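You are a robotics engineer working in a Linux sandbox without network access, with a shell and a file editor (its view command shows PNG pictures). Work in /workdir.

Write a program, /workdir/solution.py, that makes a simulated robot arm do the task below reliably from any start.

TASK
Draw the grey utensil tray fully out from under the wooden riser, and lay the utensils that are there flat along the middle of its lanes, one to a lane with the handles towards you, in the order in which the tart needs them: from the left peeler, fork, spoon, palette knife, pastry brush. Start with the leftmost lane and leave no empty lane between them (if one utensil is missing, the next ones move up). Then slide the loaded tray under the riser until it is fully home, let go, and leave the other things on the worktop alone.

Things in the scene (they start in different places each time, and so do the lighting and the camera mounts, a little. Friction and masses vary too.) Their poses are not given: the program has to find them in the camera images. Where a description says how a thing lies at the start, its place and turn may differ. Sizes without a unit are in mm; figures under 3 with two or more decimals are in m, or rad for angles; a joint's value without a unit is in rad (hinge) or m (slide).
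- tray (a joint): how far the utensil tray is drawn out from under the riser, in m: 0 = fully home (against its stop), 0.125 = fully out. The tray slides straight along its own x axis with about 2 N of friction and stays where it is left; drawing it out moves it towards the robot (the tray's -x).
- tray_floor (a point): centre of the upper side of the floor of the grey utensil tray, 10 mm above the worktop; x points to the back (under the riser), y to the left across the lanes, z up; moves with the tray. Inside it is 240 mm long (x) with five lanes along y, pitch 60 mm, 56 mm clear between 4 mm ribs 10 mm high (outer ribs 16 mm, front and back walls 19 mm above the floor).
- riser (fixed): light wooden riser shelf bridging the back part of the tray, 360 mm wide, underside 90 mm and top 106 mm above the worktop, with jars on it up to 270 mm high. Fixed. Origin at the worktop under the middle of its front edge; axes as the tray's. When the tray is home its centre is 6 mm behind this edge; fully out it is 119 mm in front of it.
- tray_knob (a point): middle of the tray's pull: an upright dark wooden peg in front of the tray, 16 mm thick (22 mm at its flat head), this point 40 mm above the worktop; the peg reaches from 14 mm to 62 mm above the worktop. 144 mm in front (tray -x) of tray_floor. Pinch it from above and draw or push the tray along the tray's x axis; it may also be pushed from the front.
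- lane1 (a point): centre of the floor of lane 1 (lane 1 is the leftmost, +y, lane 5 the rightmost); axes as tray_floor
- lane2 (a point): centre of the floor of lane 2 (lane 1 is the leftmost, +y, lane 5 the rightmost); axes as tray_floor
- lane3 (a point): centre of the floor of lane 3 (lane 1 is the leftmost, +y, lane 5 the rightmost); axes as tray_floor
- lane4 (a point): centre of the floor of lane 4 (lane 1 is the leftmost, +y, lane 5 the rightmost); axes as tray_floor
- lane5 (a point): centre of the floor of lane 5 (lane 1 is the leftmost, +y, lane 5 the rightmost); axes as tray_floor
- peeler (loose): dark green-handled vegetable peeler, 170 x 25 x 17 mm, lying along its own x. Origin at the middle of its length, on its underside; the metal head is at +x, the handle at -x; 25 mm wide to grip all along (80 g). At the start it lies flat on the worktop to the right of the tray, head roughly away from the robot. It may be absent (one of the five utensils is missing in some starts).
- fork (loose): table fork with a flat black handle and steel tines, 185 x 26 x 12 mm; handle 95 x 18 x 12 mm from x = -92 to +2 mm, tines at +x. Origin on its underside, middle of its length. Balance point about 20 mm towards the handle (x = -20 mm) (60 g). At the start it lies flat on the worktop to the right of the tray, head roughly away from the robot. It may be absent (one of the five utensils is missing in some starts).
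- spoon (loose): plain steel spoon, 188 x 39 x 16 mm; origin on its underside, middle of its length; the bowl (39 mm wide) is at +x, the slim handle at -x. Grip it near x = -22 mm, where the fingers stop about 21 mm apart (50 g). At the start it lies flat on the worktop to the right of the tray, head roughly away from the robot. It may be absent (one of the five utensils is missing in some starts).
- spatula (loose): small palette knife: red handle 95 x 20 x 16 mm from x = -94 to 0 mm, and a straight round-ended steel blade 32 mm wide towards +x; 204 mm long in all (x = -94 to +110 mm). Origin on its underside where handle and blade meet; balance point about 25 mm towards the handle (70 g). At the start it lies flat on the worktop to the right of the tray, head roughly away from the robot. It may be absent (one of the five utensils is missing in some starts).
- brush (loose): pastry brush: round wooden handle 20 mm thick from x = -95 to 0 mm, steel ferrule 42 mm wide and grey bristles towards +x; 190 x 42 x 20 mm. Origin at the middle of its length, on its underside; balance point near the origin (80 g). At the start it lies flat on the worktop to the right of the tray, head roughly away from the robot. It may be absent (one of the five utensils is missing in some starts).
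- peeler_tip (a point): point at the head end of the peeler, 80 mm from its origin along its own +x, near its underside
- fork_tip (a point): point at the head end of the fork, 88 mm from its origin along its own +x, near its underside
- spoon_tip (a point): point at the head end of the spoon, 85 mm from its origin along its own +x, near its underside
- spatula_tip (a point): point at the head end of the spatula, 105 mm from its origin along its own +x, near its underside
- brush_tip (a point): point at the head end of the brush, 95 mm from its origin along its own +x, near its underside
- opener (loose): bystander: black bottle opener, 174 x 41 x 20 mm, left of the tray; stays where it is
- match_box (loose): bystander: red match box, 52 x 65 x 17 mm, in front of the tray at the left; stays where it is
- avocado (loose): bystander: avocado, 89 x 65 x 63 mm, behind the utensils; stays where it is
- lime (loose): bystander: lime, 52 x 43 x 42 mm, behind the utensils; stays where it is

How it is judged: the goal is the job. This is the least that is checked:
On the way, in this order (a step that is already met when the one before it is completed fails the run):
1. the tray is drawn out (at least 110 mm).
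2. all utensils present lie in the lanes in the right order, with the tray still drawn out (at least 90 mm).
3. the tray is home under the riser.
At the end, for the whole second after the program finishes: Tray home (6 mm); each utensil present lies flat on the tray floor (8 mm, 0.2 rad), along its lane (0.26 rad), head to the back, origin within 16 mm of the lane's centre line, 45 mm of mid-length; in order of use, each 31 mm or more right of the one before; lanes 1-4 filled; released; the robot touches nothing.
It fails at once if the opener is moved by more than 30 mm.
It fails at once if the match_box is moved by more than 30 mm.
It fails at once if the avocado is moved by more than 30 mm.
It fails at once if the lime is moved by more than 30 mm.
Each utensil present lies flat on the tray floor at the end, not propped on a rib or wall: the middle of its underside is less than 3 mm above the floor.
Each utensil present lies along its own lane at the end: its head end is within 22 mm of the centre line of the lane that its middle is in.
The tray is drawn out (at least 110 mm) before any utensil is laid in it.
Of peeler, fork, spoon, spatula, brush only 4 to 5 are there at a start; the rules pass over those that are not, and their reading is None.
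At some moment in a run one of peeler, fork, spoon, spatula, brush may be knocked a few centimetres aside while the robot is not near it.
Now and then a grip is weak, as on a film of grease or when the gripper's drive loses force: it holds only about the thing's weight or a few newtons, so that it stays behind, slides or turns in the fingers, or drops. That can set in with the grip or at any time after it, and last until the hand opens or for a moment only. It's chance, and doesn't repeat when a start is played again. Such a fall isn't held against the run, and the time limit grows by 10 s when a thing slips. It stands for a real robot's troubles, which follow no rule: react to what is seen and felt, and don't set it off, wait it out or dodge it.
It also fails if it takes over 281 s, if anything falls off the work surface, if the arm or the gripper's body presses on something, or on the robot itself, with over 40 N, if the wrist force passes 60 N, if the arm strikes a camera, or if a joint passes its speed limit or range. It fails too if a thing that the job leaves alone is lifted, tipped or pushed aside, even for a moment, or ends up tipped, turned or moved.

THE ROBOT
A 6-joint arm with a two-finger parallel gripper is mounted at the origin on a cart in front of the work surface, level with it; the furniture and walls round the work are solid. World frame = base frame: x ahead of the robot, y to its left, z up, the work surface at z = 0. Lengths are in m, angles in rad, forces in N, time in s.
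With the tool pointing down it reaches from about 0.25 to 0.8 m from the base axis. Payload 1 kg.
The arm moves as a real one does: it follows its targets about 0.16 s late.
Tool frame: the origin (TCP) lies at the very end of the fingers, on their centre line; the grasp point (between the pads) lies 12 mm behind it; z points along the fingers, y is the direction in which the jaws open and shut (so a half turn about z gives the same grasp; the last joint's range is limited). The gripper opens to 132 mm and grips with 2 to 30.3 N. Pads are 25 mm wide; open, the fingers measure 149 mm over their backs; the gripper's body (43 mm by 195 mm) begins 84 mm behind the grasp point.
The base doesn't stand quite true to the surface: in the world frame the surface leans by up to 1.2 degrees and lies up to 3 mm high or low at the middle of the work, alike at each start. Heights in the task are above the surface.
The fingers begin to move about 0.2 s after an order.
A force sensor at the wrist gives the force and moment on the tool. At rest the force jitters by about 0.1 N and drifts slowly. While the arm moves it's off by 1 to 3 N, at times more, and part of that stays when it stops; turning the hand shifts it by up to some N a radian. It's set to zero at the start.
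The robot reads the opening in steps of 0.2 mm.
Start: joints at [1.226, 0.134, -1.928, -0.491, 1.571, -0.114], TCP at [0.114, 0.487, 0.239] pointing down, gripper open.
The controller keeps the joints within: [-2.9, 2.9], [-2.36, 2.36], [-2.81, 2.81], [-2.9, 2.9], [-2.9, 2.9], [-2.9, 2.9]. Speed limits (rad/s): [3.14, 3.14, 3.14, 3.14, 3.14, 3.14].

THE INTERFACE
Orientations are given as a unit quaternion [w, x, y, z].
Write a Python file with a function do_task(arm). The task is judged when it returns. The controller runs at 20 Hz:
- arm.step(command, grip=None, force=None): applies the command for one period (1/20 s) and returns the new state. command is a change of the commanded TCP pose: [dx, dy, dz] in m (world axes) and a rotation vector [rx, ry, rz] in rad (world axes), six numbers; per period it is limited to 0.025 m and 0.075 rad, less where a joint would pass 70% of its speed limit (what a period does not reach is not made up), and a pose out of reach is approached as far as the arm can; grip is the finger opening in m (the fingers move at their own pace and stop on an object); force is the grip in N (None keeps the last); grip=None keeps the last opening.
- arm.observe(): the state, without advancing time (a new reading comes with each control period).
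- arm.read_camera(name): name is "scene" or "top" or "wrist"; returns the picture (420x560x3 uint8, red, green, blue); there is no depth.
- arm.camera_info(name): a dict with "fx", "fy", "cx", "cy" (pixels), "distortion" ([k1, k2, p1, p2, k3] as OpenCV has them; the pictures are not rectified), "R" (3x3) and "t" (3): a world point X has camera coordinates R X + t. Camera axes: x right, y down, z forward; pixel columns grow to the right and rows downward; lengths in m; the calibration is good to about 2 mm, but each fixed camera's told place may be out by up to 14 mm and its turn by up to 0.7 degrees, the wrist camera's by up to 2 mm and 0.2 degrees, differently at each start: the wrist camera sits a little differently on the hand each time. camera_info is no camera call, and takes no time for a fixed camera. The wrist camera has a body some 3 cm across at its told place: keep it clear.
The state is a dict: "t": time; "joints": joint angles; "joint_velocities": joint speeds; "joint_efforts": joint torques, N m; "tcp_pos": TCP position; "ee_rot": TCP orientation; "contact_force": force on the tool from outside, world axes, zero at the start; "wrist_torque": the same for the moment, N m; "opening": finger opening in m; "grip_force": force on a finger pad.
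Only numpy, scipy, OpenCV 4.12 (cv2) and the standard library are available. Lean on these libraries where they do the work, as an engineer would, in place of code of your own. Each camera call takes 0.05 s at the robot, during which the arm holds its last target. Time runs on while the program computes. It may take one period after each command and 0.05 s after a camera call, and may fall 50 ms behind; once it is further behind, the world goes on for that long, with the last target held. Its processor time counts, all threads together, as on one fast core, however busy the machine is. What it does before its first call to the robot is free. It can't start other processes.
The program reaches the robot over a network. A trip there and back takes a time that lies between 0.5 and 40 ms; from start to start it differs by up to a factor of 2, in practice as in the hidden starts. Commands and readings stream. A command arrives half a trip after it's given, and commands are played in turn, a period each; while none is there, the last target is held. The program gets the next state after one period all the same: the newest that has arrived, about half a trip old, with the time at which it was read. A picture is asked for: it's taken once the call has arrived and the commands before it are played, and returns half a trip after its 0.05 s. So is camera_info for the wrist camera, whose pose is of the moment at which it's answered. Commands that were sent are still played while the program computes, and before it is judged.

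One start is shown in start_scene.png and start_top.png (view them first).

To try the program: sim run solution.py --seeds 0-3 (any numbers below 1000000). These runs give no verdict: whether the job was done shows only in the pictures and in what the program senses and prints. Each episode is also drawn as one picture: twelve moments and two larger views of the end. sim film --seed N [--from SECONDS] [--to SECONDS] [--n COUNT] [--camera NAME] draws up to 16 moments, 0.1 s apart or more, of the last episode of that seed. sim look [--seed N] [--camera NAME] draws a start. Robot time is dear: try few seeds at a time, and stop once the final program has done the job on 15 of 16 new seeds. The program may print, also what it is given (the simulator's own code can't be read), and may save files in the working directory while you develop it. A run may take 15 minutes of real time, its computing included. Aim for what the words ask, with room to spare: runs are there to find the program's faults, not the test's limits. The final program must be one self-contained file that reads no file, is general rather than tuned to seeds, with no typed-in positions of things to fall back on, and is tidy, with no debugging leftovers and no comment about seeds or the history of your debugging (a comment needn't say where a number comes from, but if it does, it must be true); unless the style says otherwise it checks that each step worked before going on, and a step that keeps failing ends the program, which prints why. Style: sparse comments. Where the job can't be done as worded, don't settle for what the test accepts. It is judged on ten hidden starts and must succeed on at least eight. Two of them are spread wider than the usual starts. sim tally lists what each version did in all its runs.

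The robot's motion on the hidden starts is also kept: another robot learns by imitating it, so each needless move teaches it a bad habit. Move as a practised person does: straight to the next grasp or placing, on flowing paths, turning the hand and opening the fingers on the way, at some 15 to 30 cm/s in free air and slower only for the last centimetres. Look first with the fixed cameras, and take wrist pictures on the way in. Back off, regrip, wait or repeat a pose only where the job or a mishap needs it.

View /workdir/start_scene.png

View /workdir/start_top.png

```bash
cd /workdir; ls -la; sim --help; sim run --help; sim film --help; sim look --help; nproc; python3 -c "import cv2,scipy,numpy;print(cv2.__version__,scipy.__version__,numpy.__version__)"; python3 -V
```

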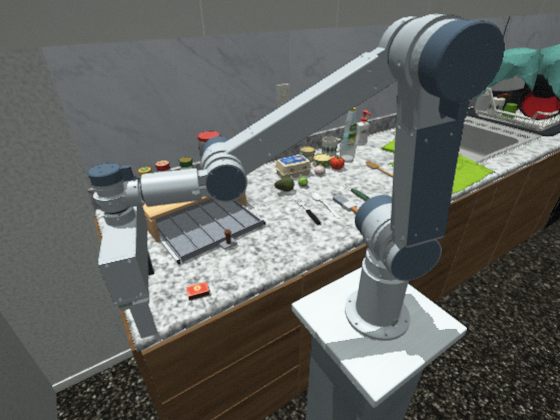

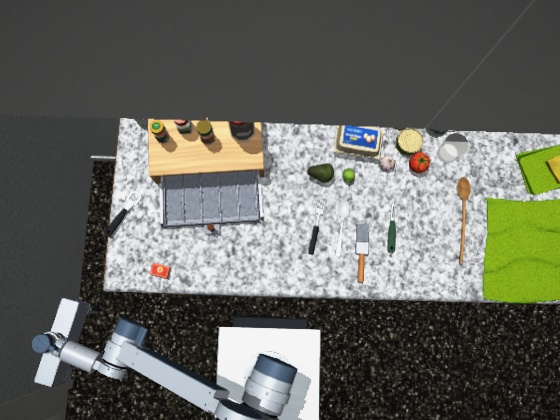

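```text
total 792
drwxr-xr-x  3 agent agent   4096 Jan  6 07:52 .
drwxr-xr-x 23 root  root    4096 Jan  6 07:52 ..
drwxr-xr-x  2 agent agent   4096 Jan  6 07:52 pics
-rw-r--r--  1 agent agent 397286 Jan  1  1970 start_scene.png
-rw-r--r--  1 agent agent 398959 Jan  1  1970 start_top.png
usage: sim [-h] {run,look,film,tally} ...

positional arguments:
  {run,look,film,tally}

options:
  -h, --help            show this help message and exit
usage: sim run [-h] [--seeds SEEDS] [--film] program

positional arguments:
  program

options:
  -h, --help     show this help message and exit
  --seeds SEEDS
  --film
usage: sim film [-h] [--seed SEED] [--from START] [--to STOP] [--n N]
                [--camera CAMERA]

options:
  -h, --help       show this help message and exit
  --seed SEED
  --from START
  --to STOP
  --n N
  --camera CAMERA
usage: sim look [-h] [--seed SEED] [--camera CAMERA]

options:
  -h, --help       show this help message and exit
  --seed SEED
  --camera CAMERA
4
4.12.0 1.16.1 2.3.5
Python 3.13.15
```

```bash
cd /workdir; mkdir -p d; cat > probe.py <<'E'
import numpy as np, cv2, pickle, os, time
def do_task(arm):
    s=arm.observe(); print(s)
    out={'s':s}
    for c in ['scene','top','wrist']:
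        out[c]=(arm.read_camera(c),arm.camera_info(c)); print(c,out[c][1])
    n=len([f for f in os.listdir('/workdir/d') if f.startswith('p')])
    pickle.dump(out,open(f'/workdir/d/p{n}_{os.getpid()}.pkl','wb'))
    print(n, os.getcwd(), os.getpid())
E
time sim run probe.py --seeds 0-1; ls d pics; sim tally
```

```bash
cd /workdir; time sim look --seed 2 --camera top; ls pics
```

```text
seed 0: ran (1.52 s)
  peaks (forces smoothed over 0.04 s; joint_speed as a share of its limit): {'wrist_N': 0.03, 'joint_speed': 0.0}
  printed:
    {'t': 0.0, 'joints': array([ 1.22618165,  0.13448069, -1.92831801, -0.49062404,  1.57079698,
           -0.11382559]), 'joint_velocities': array([ 0.00066458, -0.00047583,  0.0026652 , -0.00069697, -0.00033705,
           -0.00017302]), 'joint_efforts': array([ 1.63637514e-01, -1.24076103e+01,  1.26157746e+01, -1.94289459e+00,
            3.58555790e-03,  4.98689633e-03]), 'tcp_pos': array([0.11432692, 0.48652674, 0.2380411 ]), 'ee_rot': array([ 3.63562947e-04,  7.83819230e-01,  6.20988679e-01, -5.85464439e-04]), 'contact_force': array([0., 0., 0.]), 'wrist_torque': array([-4.08678976e-05, -5.75024376e-04,  3.47838225e-04]), 'grip_force': 0.0, 'opening': 0.131827}
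    scene {'fx': 325.9382643423304, 'fy': 325.9382643423304, 'cx': 278.06918212304686, 'cy': 206.1310387274585, 'distortion': array([0.00146237, 0.        , 0.        , 0.        , 0.        ]), 'R': array([[-0.55952269, -0.82805414, -0.03550637],
           [-0.42586526,  0.32398456, -0.84479156],
           [ 0.71103667, -0.45755911, -0.53391621]]), 't': array([0.23163024, 0.25443696, 0.82459031])}
    top {'fx': 483.1531057488729, 'fy': 483.1531057488729, 'cx': 280.83905129154675, 'cy': 211.90734464697454, 'distortion': array([-0.04222513,  0.        ,  0.        ,  0.        ,  0.        ]), 'R': array([[-3.10008349e-03, -9.99994261e-01, -1.36628735e-03],
           [-9.81240509e-01,  3.30531103e-03, -1.92759273e-01],
           [ 1.92762683e-01,  7.43086655e-04, -9.81245125e-01]]), 't': array([-0.00198558,  0.51046554,  1.48230487])}
    wrist {'fx': 377.8726625622783, 'fy': 377.8726625622783, 'cx': 280.35231902805486, 'cy': 210.14646366684843, 'distortion': array([-0.04763007,  0.        ,  0.        ,  0.        ,  0.        ]), 'R': array([[ 9.73685844e-01, -2.27894061e-01, -4.16994437e-04],
           [-2.18106960e-01, -9.32397450e-01,  2.88208864e-01],
           [-6.60698929e-02, -2.80533942e-01, -9.57567479e-01]]), 't': array([0.00979661, 0.44115517, 0.54383471])}
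    1 /workdir 868
seed 1: ran (1.52 s)
  peaks (forces smoothed over 0.04 s; joint_speed as a share of its limit): {'wrist_N': 0.03, 'joint_speed': 0.0}
  printed:
    {'t': 0.0, 'joints': array([ 1.2261935 ,  0.13449154, -1.92833452, -0.49063583,  1.57080032,
           -0.11379427]), 'joint_velocities': array([-0.00018102,  0.00012026,  0.00284555, -0.00023894,  0.00201599,
            0.00089393]), 'joint_efforts': array([ 1.66333178e-01, -1.24239110e+01,  1.26219271e+01, -1.94104852e+00,
            1.73220612e-02,  1.15905356e-02]), 'tcp_pos': array([0.11431921, 0.48652481, 0.23803015]), 'ee_rot': array([ 3.66267917e-04,  7.83825275e-01,  6.20981040e-01, -5.92955488e-04]), 'contact_force': array([0., 0., 0.]), 'wrist_torque': array([0.00666486, 0.00444298, 0.00251139]), 'grip_force': 0.0, 'opening': 0.131827}
    scene {'fx': 325.9382643423304, 'fy': 325.9382643423304, 'cx': 278.06918212304686, 'cy': 206.1310387274585, 'distortion': array([0.00146237, 0.        , 0.        , 0.        , 0.        ]), 'R': array([[-0.52369412, -0.85173141, -0.01726459],
           [-0.4419321 ,  0.28893972, -0.84924075],
           [ 0.72831345, -0.43711261, -0.52772349]]), 't': array([0.27142342, 0.26756704, 0.80879318])}
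    top {'fx': 483.1531057488729, 'fy': 483.1531057488729, 'cx': 280.83905129154675, 'cy': 211.90734464697454, 'distortion': array([-0.04222513,  0.        ,  0.        ,  0.        ,  0.        ]), 'R': array([[-0.01873284, -0.99980592, -0.00609892],
           [-0.98481073,  0.01950435, -0.17253233],
           [ 0.1726178 ,  0.00277426, -0.98498497]]), 't': array([8.35443505e-04, 4.68319988e-01, 1.48338870e+00])}
    wrist {'fx': 377.8726625622783, 'fy': 377.8726625622783, 'cx': 280.35231902805486, 'cy': 210.14646366684843, 'distortion': array([-0.04763007,  0.        ,  0.        ,  0.        ,  0.        ]), 'R': array([[ 9.73685884e-01, -2.27893889e-01, -4.17519272e-04],
           [-2.18106593e-01, -9.32397285e-01,  2.88209674e-01],
           [-6.60705174e-02, -2.80534628e-01, -9.57567235e-01]]), 't': array([0.00979699, 0.44115519, 0.54383293])}
    0 /workdir 869
2 run
d:
p0_869.pkl
p1_868.pkl

pics:
version 1, probe.py: 2 runs, on seeds 0-1; peak wrist force 0 N, highest fall 0 mm, largest shift of a thing to be left alone 0 mm
The program as it stands hasn't run.

real	0m5.683s
user	0m0.034s
sys	0m0.004s
```

```text
picture: /workdir/pics/look_1.png
look_1.png

real	0m2.357s
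user	0m0.021s
sys	0m0.017s
```

```bash
cd /workdir; cat > v.py <<'E'
import pickle,cv2,numpy as np,glob
from scipy.spatial.transform import Rotation as Ro
np.set_printoptions(precision=4,suppress=True)
ims=[]
for f in ['d/p1_868.pkl','d/p0_869.pkl']:
    d=pickle.load(open(f,'rb'))
    s=d['s']; q=s['ee_rot']; R=Ro.from_quat([*q[1:],q[0]]).as_matrix(); print(R)
    for c in ['scene','top','wrist']:
        i=d[c][1]; print(c,-i['R'].T@i['t'])
    i=d['wrist'][1]; print('cam in tool',R.T@(-i['R'].T@i['t']-s['tcp_pos'])); print(R.T@i['R'].T)
    ims.append(cv2.resize(d['top'][0][100:320,80:520],None,fx=3,fy=3,interpolation=cv2.INTER_CUBIC))
cv2.imwrite('a.png',np.vstack(ims)[...,::-1])
cv2.imwrite('b.png',np.hstack([d['wrist'][0],d['scene'][0]])[...,::-1])
E
python3 v.py
```

View /workdir/a.png

View /workdir/b.png

View /workdir/pics/look_1.png

```text
[[ 0.2287  0.9735 -0.0005]
 [ 0.9735 -0.2287 -0.0013]
 [-0.0014 -0.0002 -1.    ]]
scene [-0.3484  0.4867  0.6634]
top [ 0.2152 -0.0048  1.5529]
wrist [0.1226 0.5661 0.3936]
cam in tool [ 0.0792 -0.0102 -0.1557]
[[ 0.0009 -0.958  -0.2869]
 [ 1.      0.0009  0.    ]
 [ 0.0003 -0.2869  0.958 ]]
[[ 0.2288  0.9735 -0.0005]
 [ 0.9735 -0.2288 -0.0013]
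 [-0.0014 -0.0002 -1.    ]]
scene [-0.3287  0.5074  0.6587]
top [ 0.2052 -0.0124  1.5419]
wrist [0.1226 0.5661 0.3936]
cam in tool [ 0.0792 -0.0102 -0.1557]
[[ 0.0009 -0.958  -0.2869]
 [ 1.      0.0009  0.    ]
 [ 0.0003 -0.2869  0.958 ]]
```

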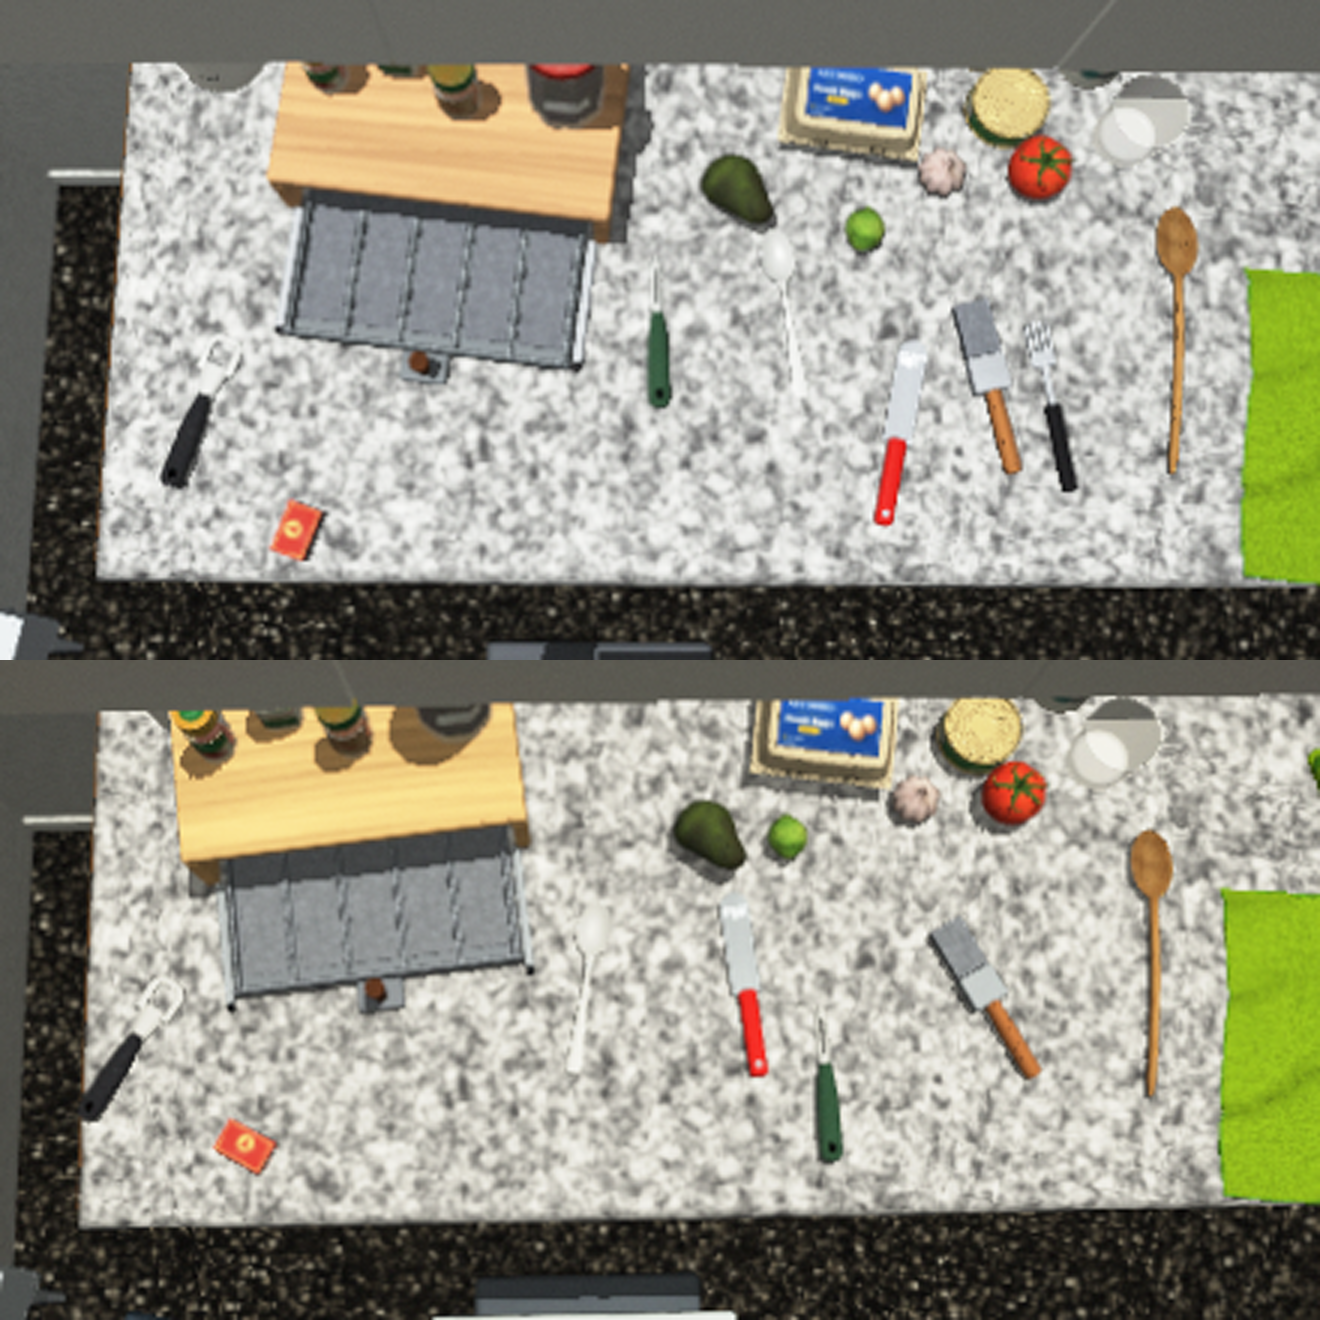

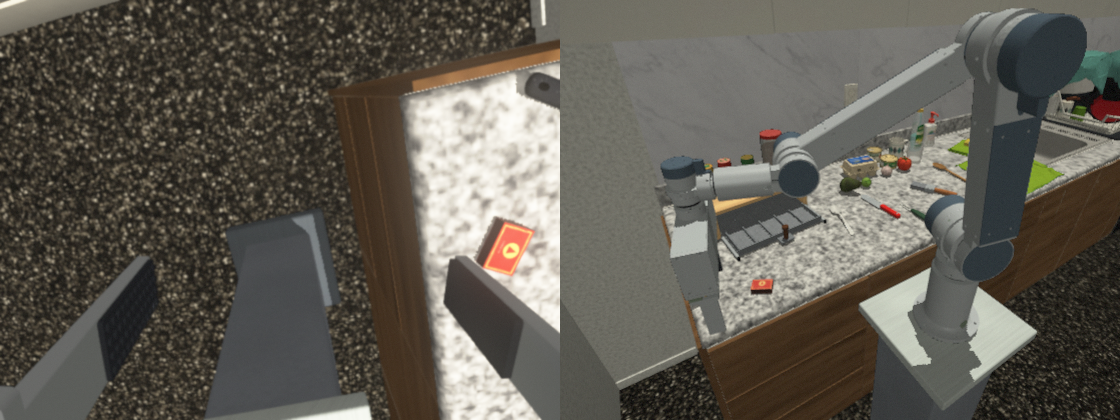

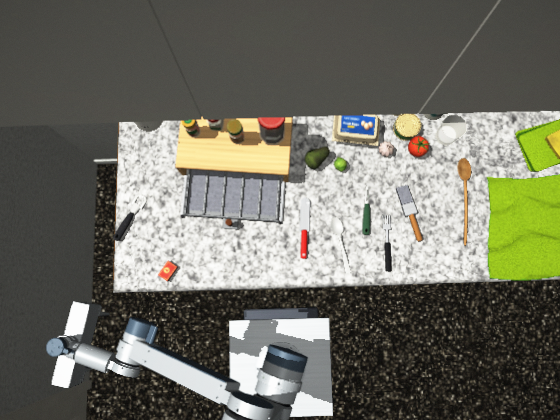

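```bash
cd /workdir; rm d/*; cat > probe.py <<'E'
import numpy as np, cv2, pickle, os, time
from scipy.spatial.transform import Rotation as Ro
def Rq(q): return Ro.from_quat([*q[1:],q[0]])
def down(y): return Ro.from_euler('z',y)*Ro.from_euler('x',np.pi)
def do_task(arm):
    s=arm.observe()
    out={'s':s,'w':[],'log':[]}
    for c in ['scene','top']:
        out[c]=(arm.read_camera(c),arm.camera_info(c))
    key='%05d'%(abs(out['top'][1]['t'][1])*1e7%1e5); print(key)
    P=s['tcp_pos'].copy(); R=Rq(s['ee_rot'])
    def step(p,r,g=None):
        nonlocal P,R,s
        s=arm.step(np.r_[p-P,(r*R.inv()).as_rotvec()],grip=g); P=p;R=r
        out['log'].append((P.copy(),s))
    def go(p,y,g=None,v=.25):
        p=np.array(p,float);p0=P.copy();r0=R;dr=(down(y)*r0.inv()).as_rotvec()
        n=int(max(np.linalg.norm(p-p0)/v,np.linalg.norm(dr)/1.2)*1.5*20)+2
        for i in range(1,n+1):
            u=i/n;u=u*u*(3-2*u)
            step(p0+u*(p-p0),Ro.from_rotvec(dr*u)*r0,g)
    def hold(n):
        for _ in range(n): step(P,R)
    def snap():
        hold(7); out['w'].append((arm.read_camera('wrist'),arm.camera_info('wrist'),s))
    go([.40,.2,.16],0,.05);snap()
    go([.44,.2,.11],0);snap()
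    for y in (-.08,-.2,-.32):
        go([.44,y,.11],0);snap()
    out['top2']=(arm.read_camera('top'),arm.camera_info('top'))
    pickle.dump(out,open(f'/workdir/d/s{key}.pkl','wb'))
E
time sim run probe.py --seeds 0-3; ls d pics
cat > v.py <<'E'
import pickle,cv2,numpy as np,glob
for k,f in enumerate(sorted(glob.glob('d/s*.pkl'))):
    d=pickle.load(open(f,'rb'))
    w=[x[0] for x in d['w']]+[d['top2'][0]]
    cv2.imwrite(f'a{k}.png',np.vstack([np.hstack(w[:3]),np.hstack(w[3:])])[...,::-1])
E
python3 v.py
```

View /workdir/a0.png

View /workdir/a1.png

```text
seed 0: ran (10.02 s)
  peaks (forces smoothed over 0.04 s; joint_speed as a share of its limit): {'wrist_N': 0.87, 'joint_speed': 0.2}
  printed:
    04655
seed 1: ran (10.06 s)
  peaks (forces smoothed over 0.04 s; joint_speed as a share of its limit): {'wrist_N': 0.87, 'joint_speed': 0.2}
  printed:
    83199
seed 2: ran (10.22 s)
  peaks (forces smoothed over 0.04 s; joint_speed as a share of its limit): {'wrist_N': 0.87, 'joint_speed': 0.2}
  printed:
    94278
seed 3: ran (10.09 s)
  peaks (forces smoothed over 0.04 s; joint_speed as a share of its limit): {'wrist_N': 0.86, 'joint_speed': 0.2}
  printed:
    98336
seed 0 drawn, picture: /workdir/pics/film_6_0.png
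seed 1 drawn, picture: /workdir/pics/film_6_1.png
seed 2 drawn, picture: /workdir/pics/film_6_2.png
seed 3 drawn, picture: /workdir/pics/film_6_3.png
4 run
d:
s04655.pkl
s83199.pkl
s94278.pkl
s98336.pkl

pics:
film_6_0.png
film_6_1.png
film_6_2.png
film_6_3.png
look_1.png

real	0m15.402s
user	0m0.032s
sys	0m0.005s
```

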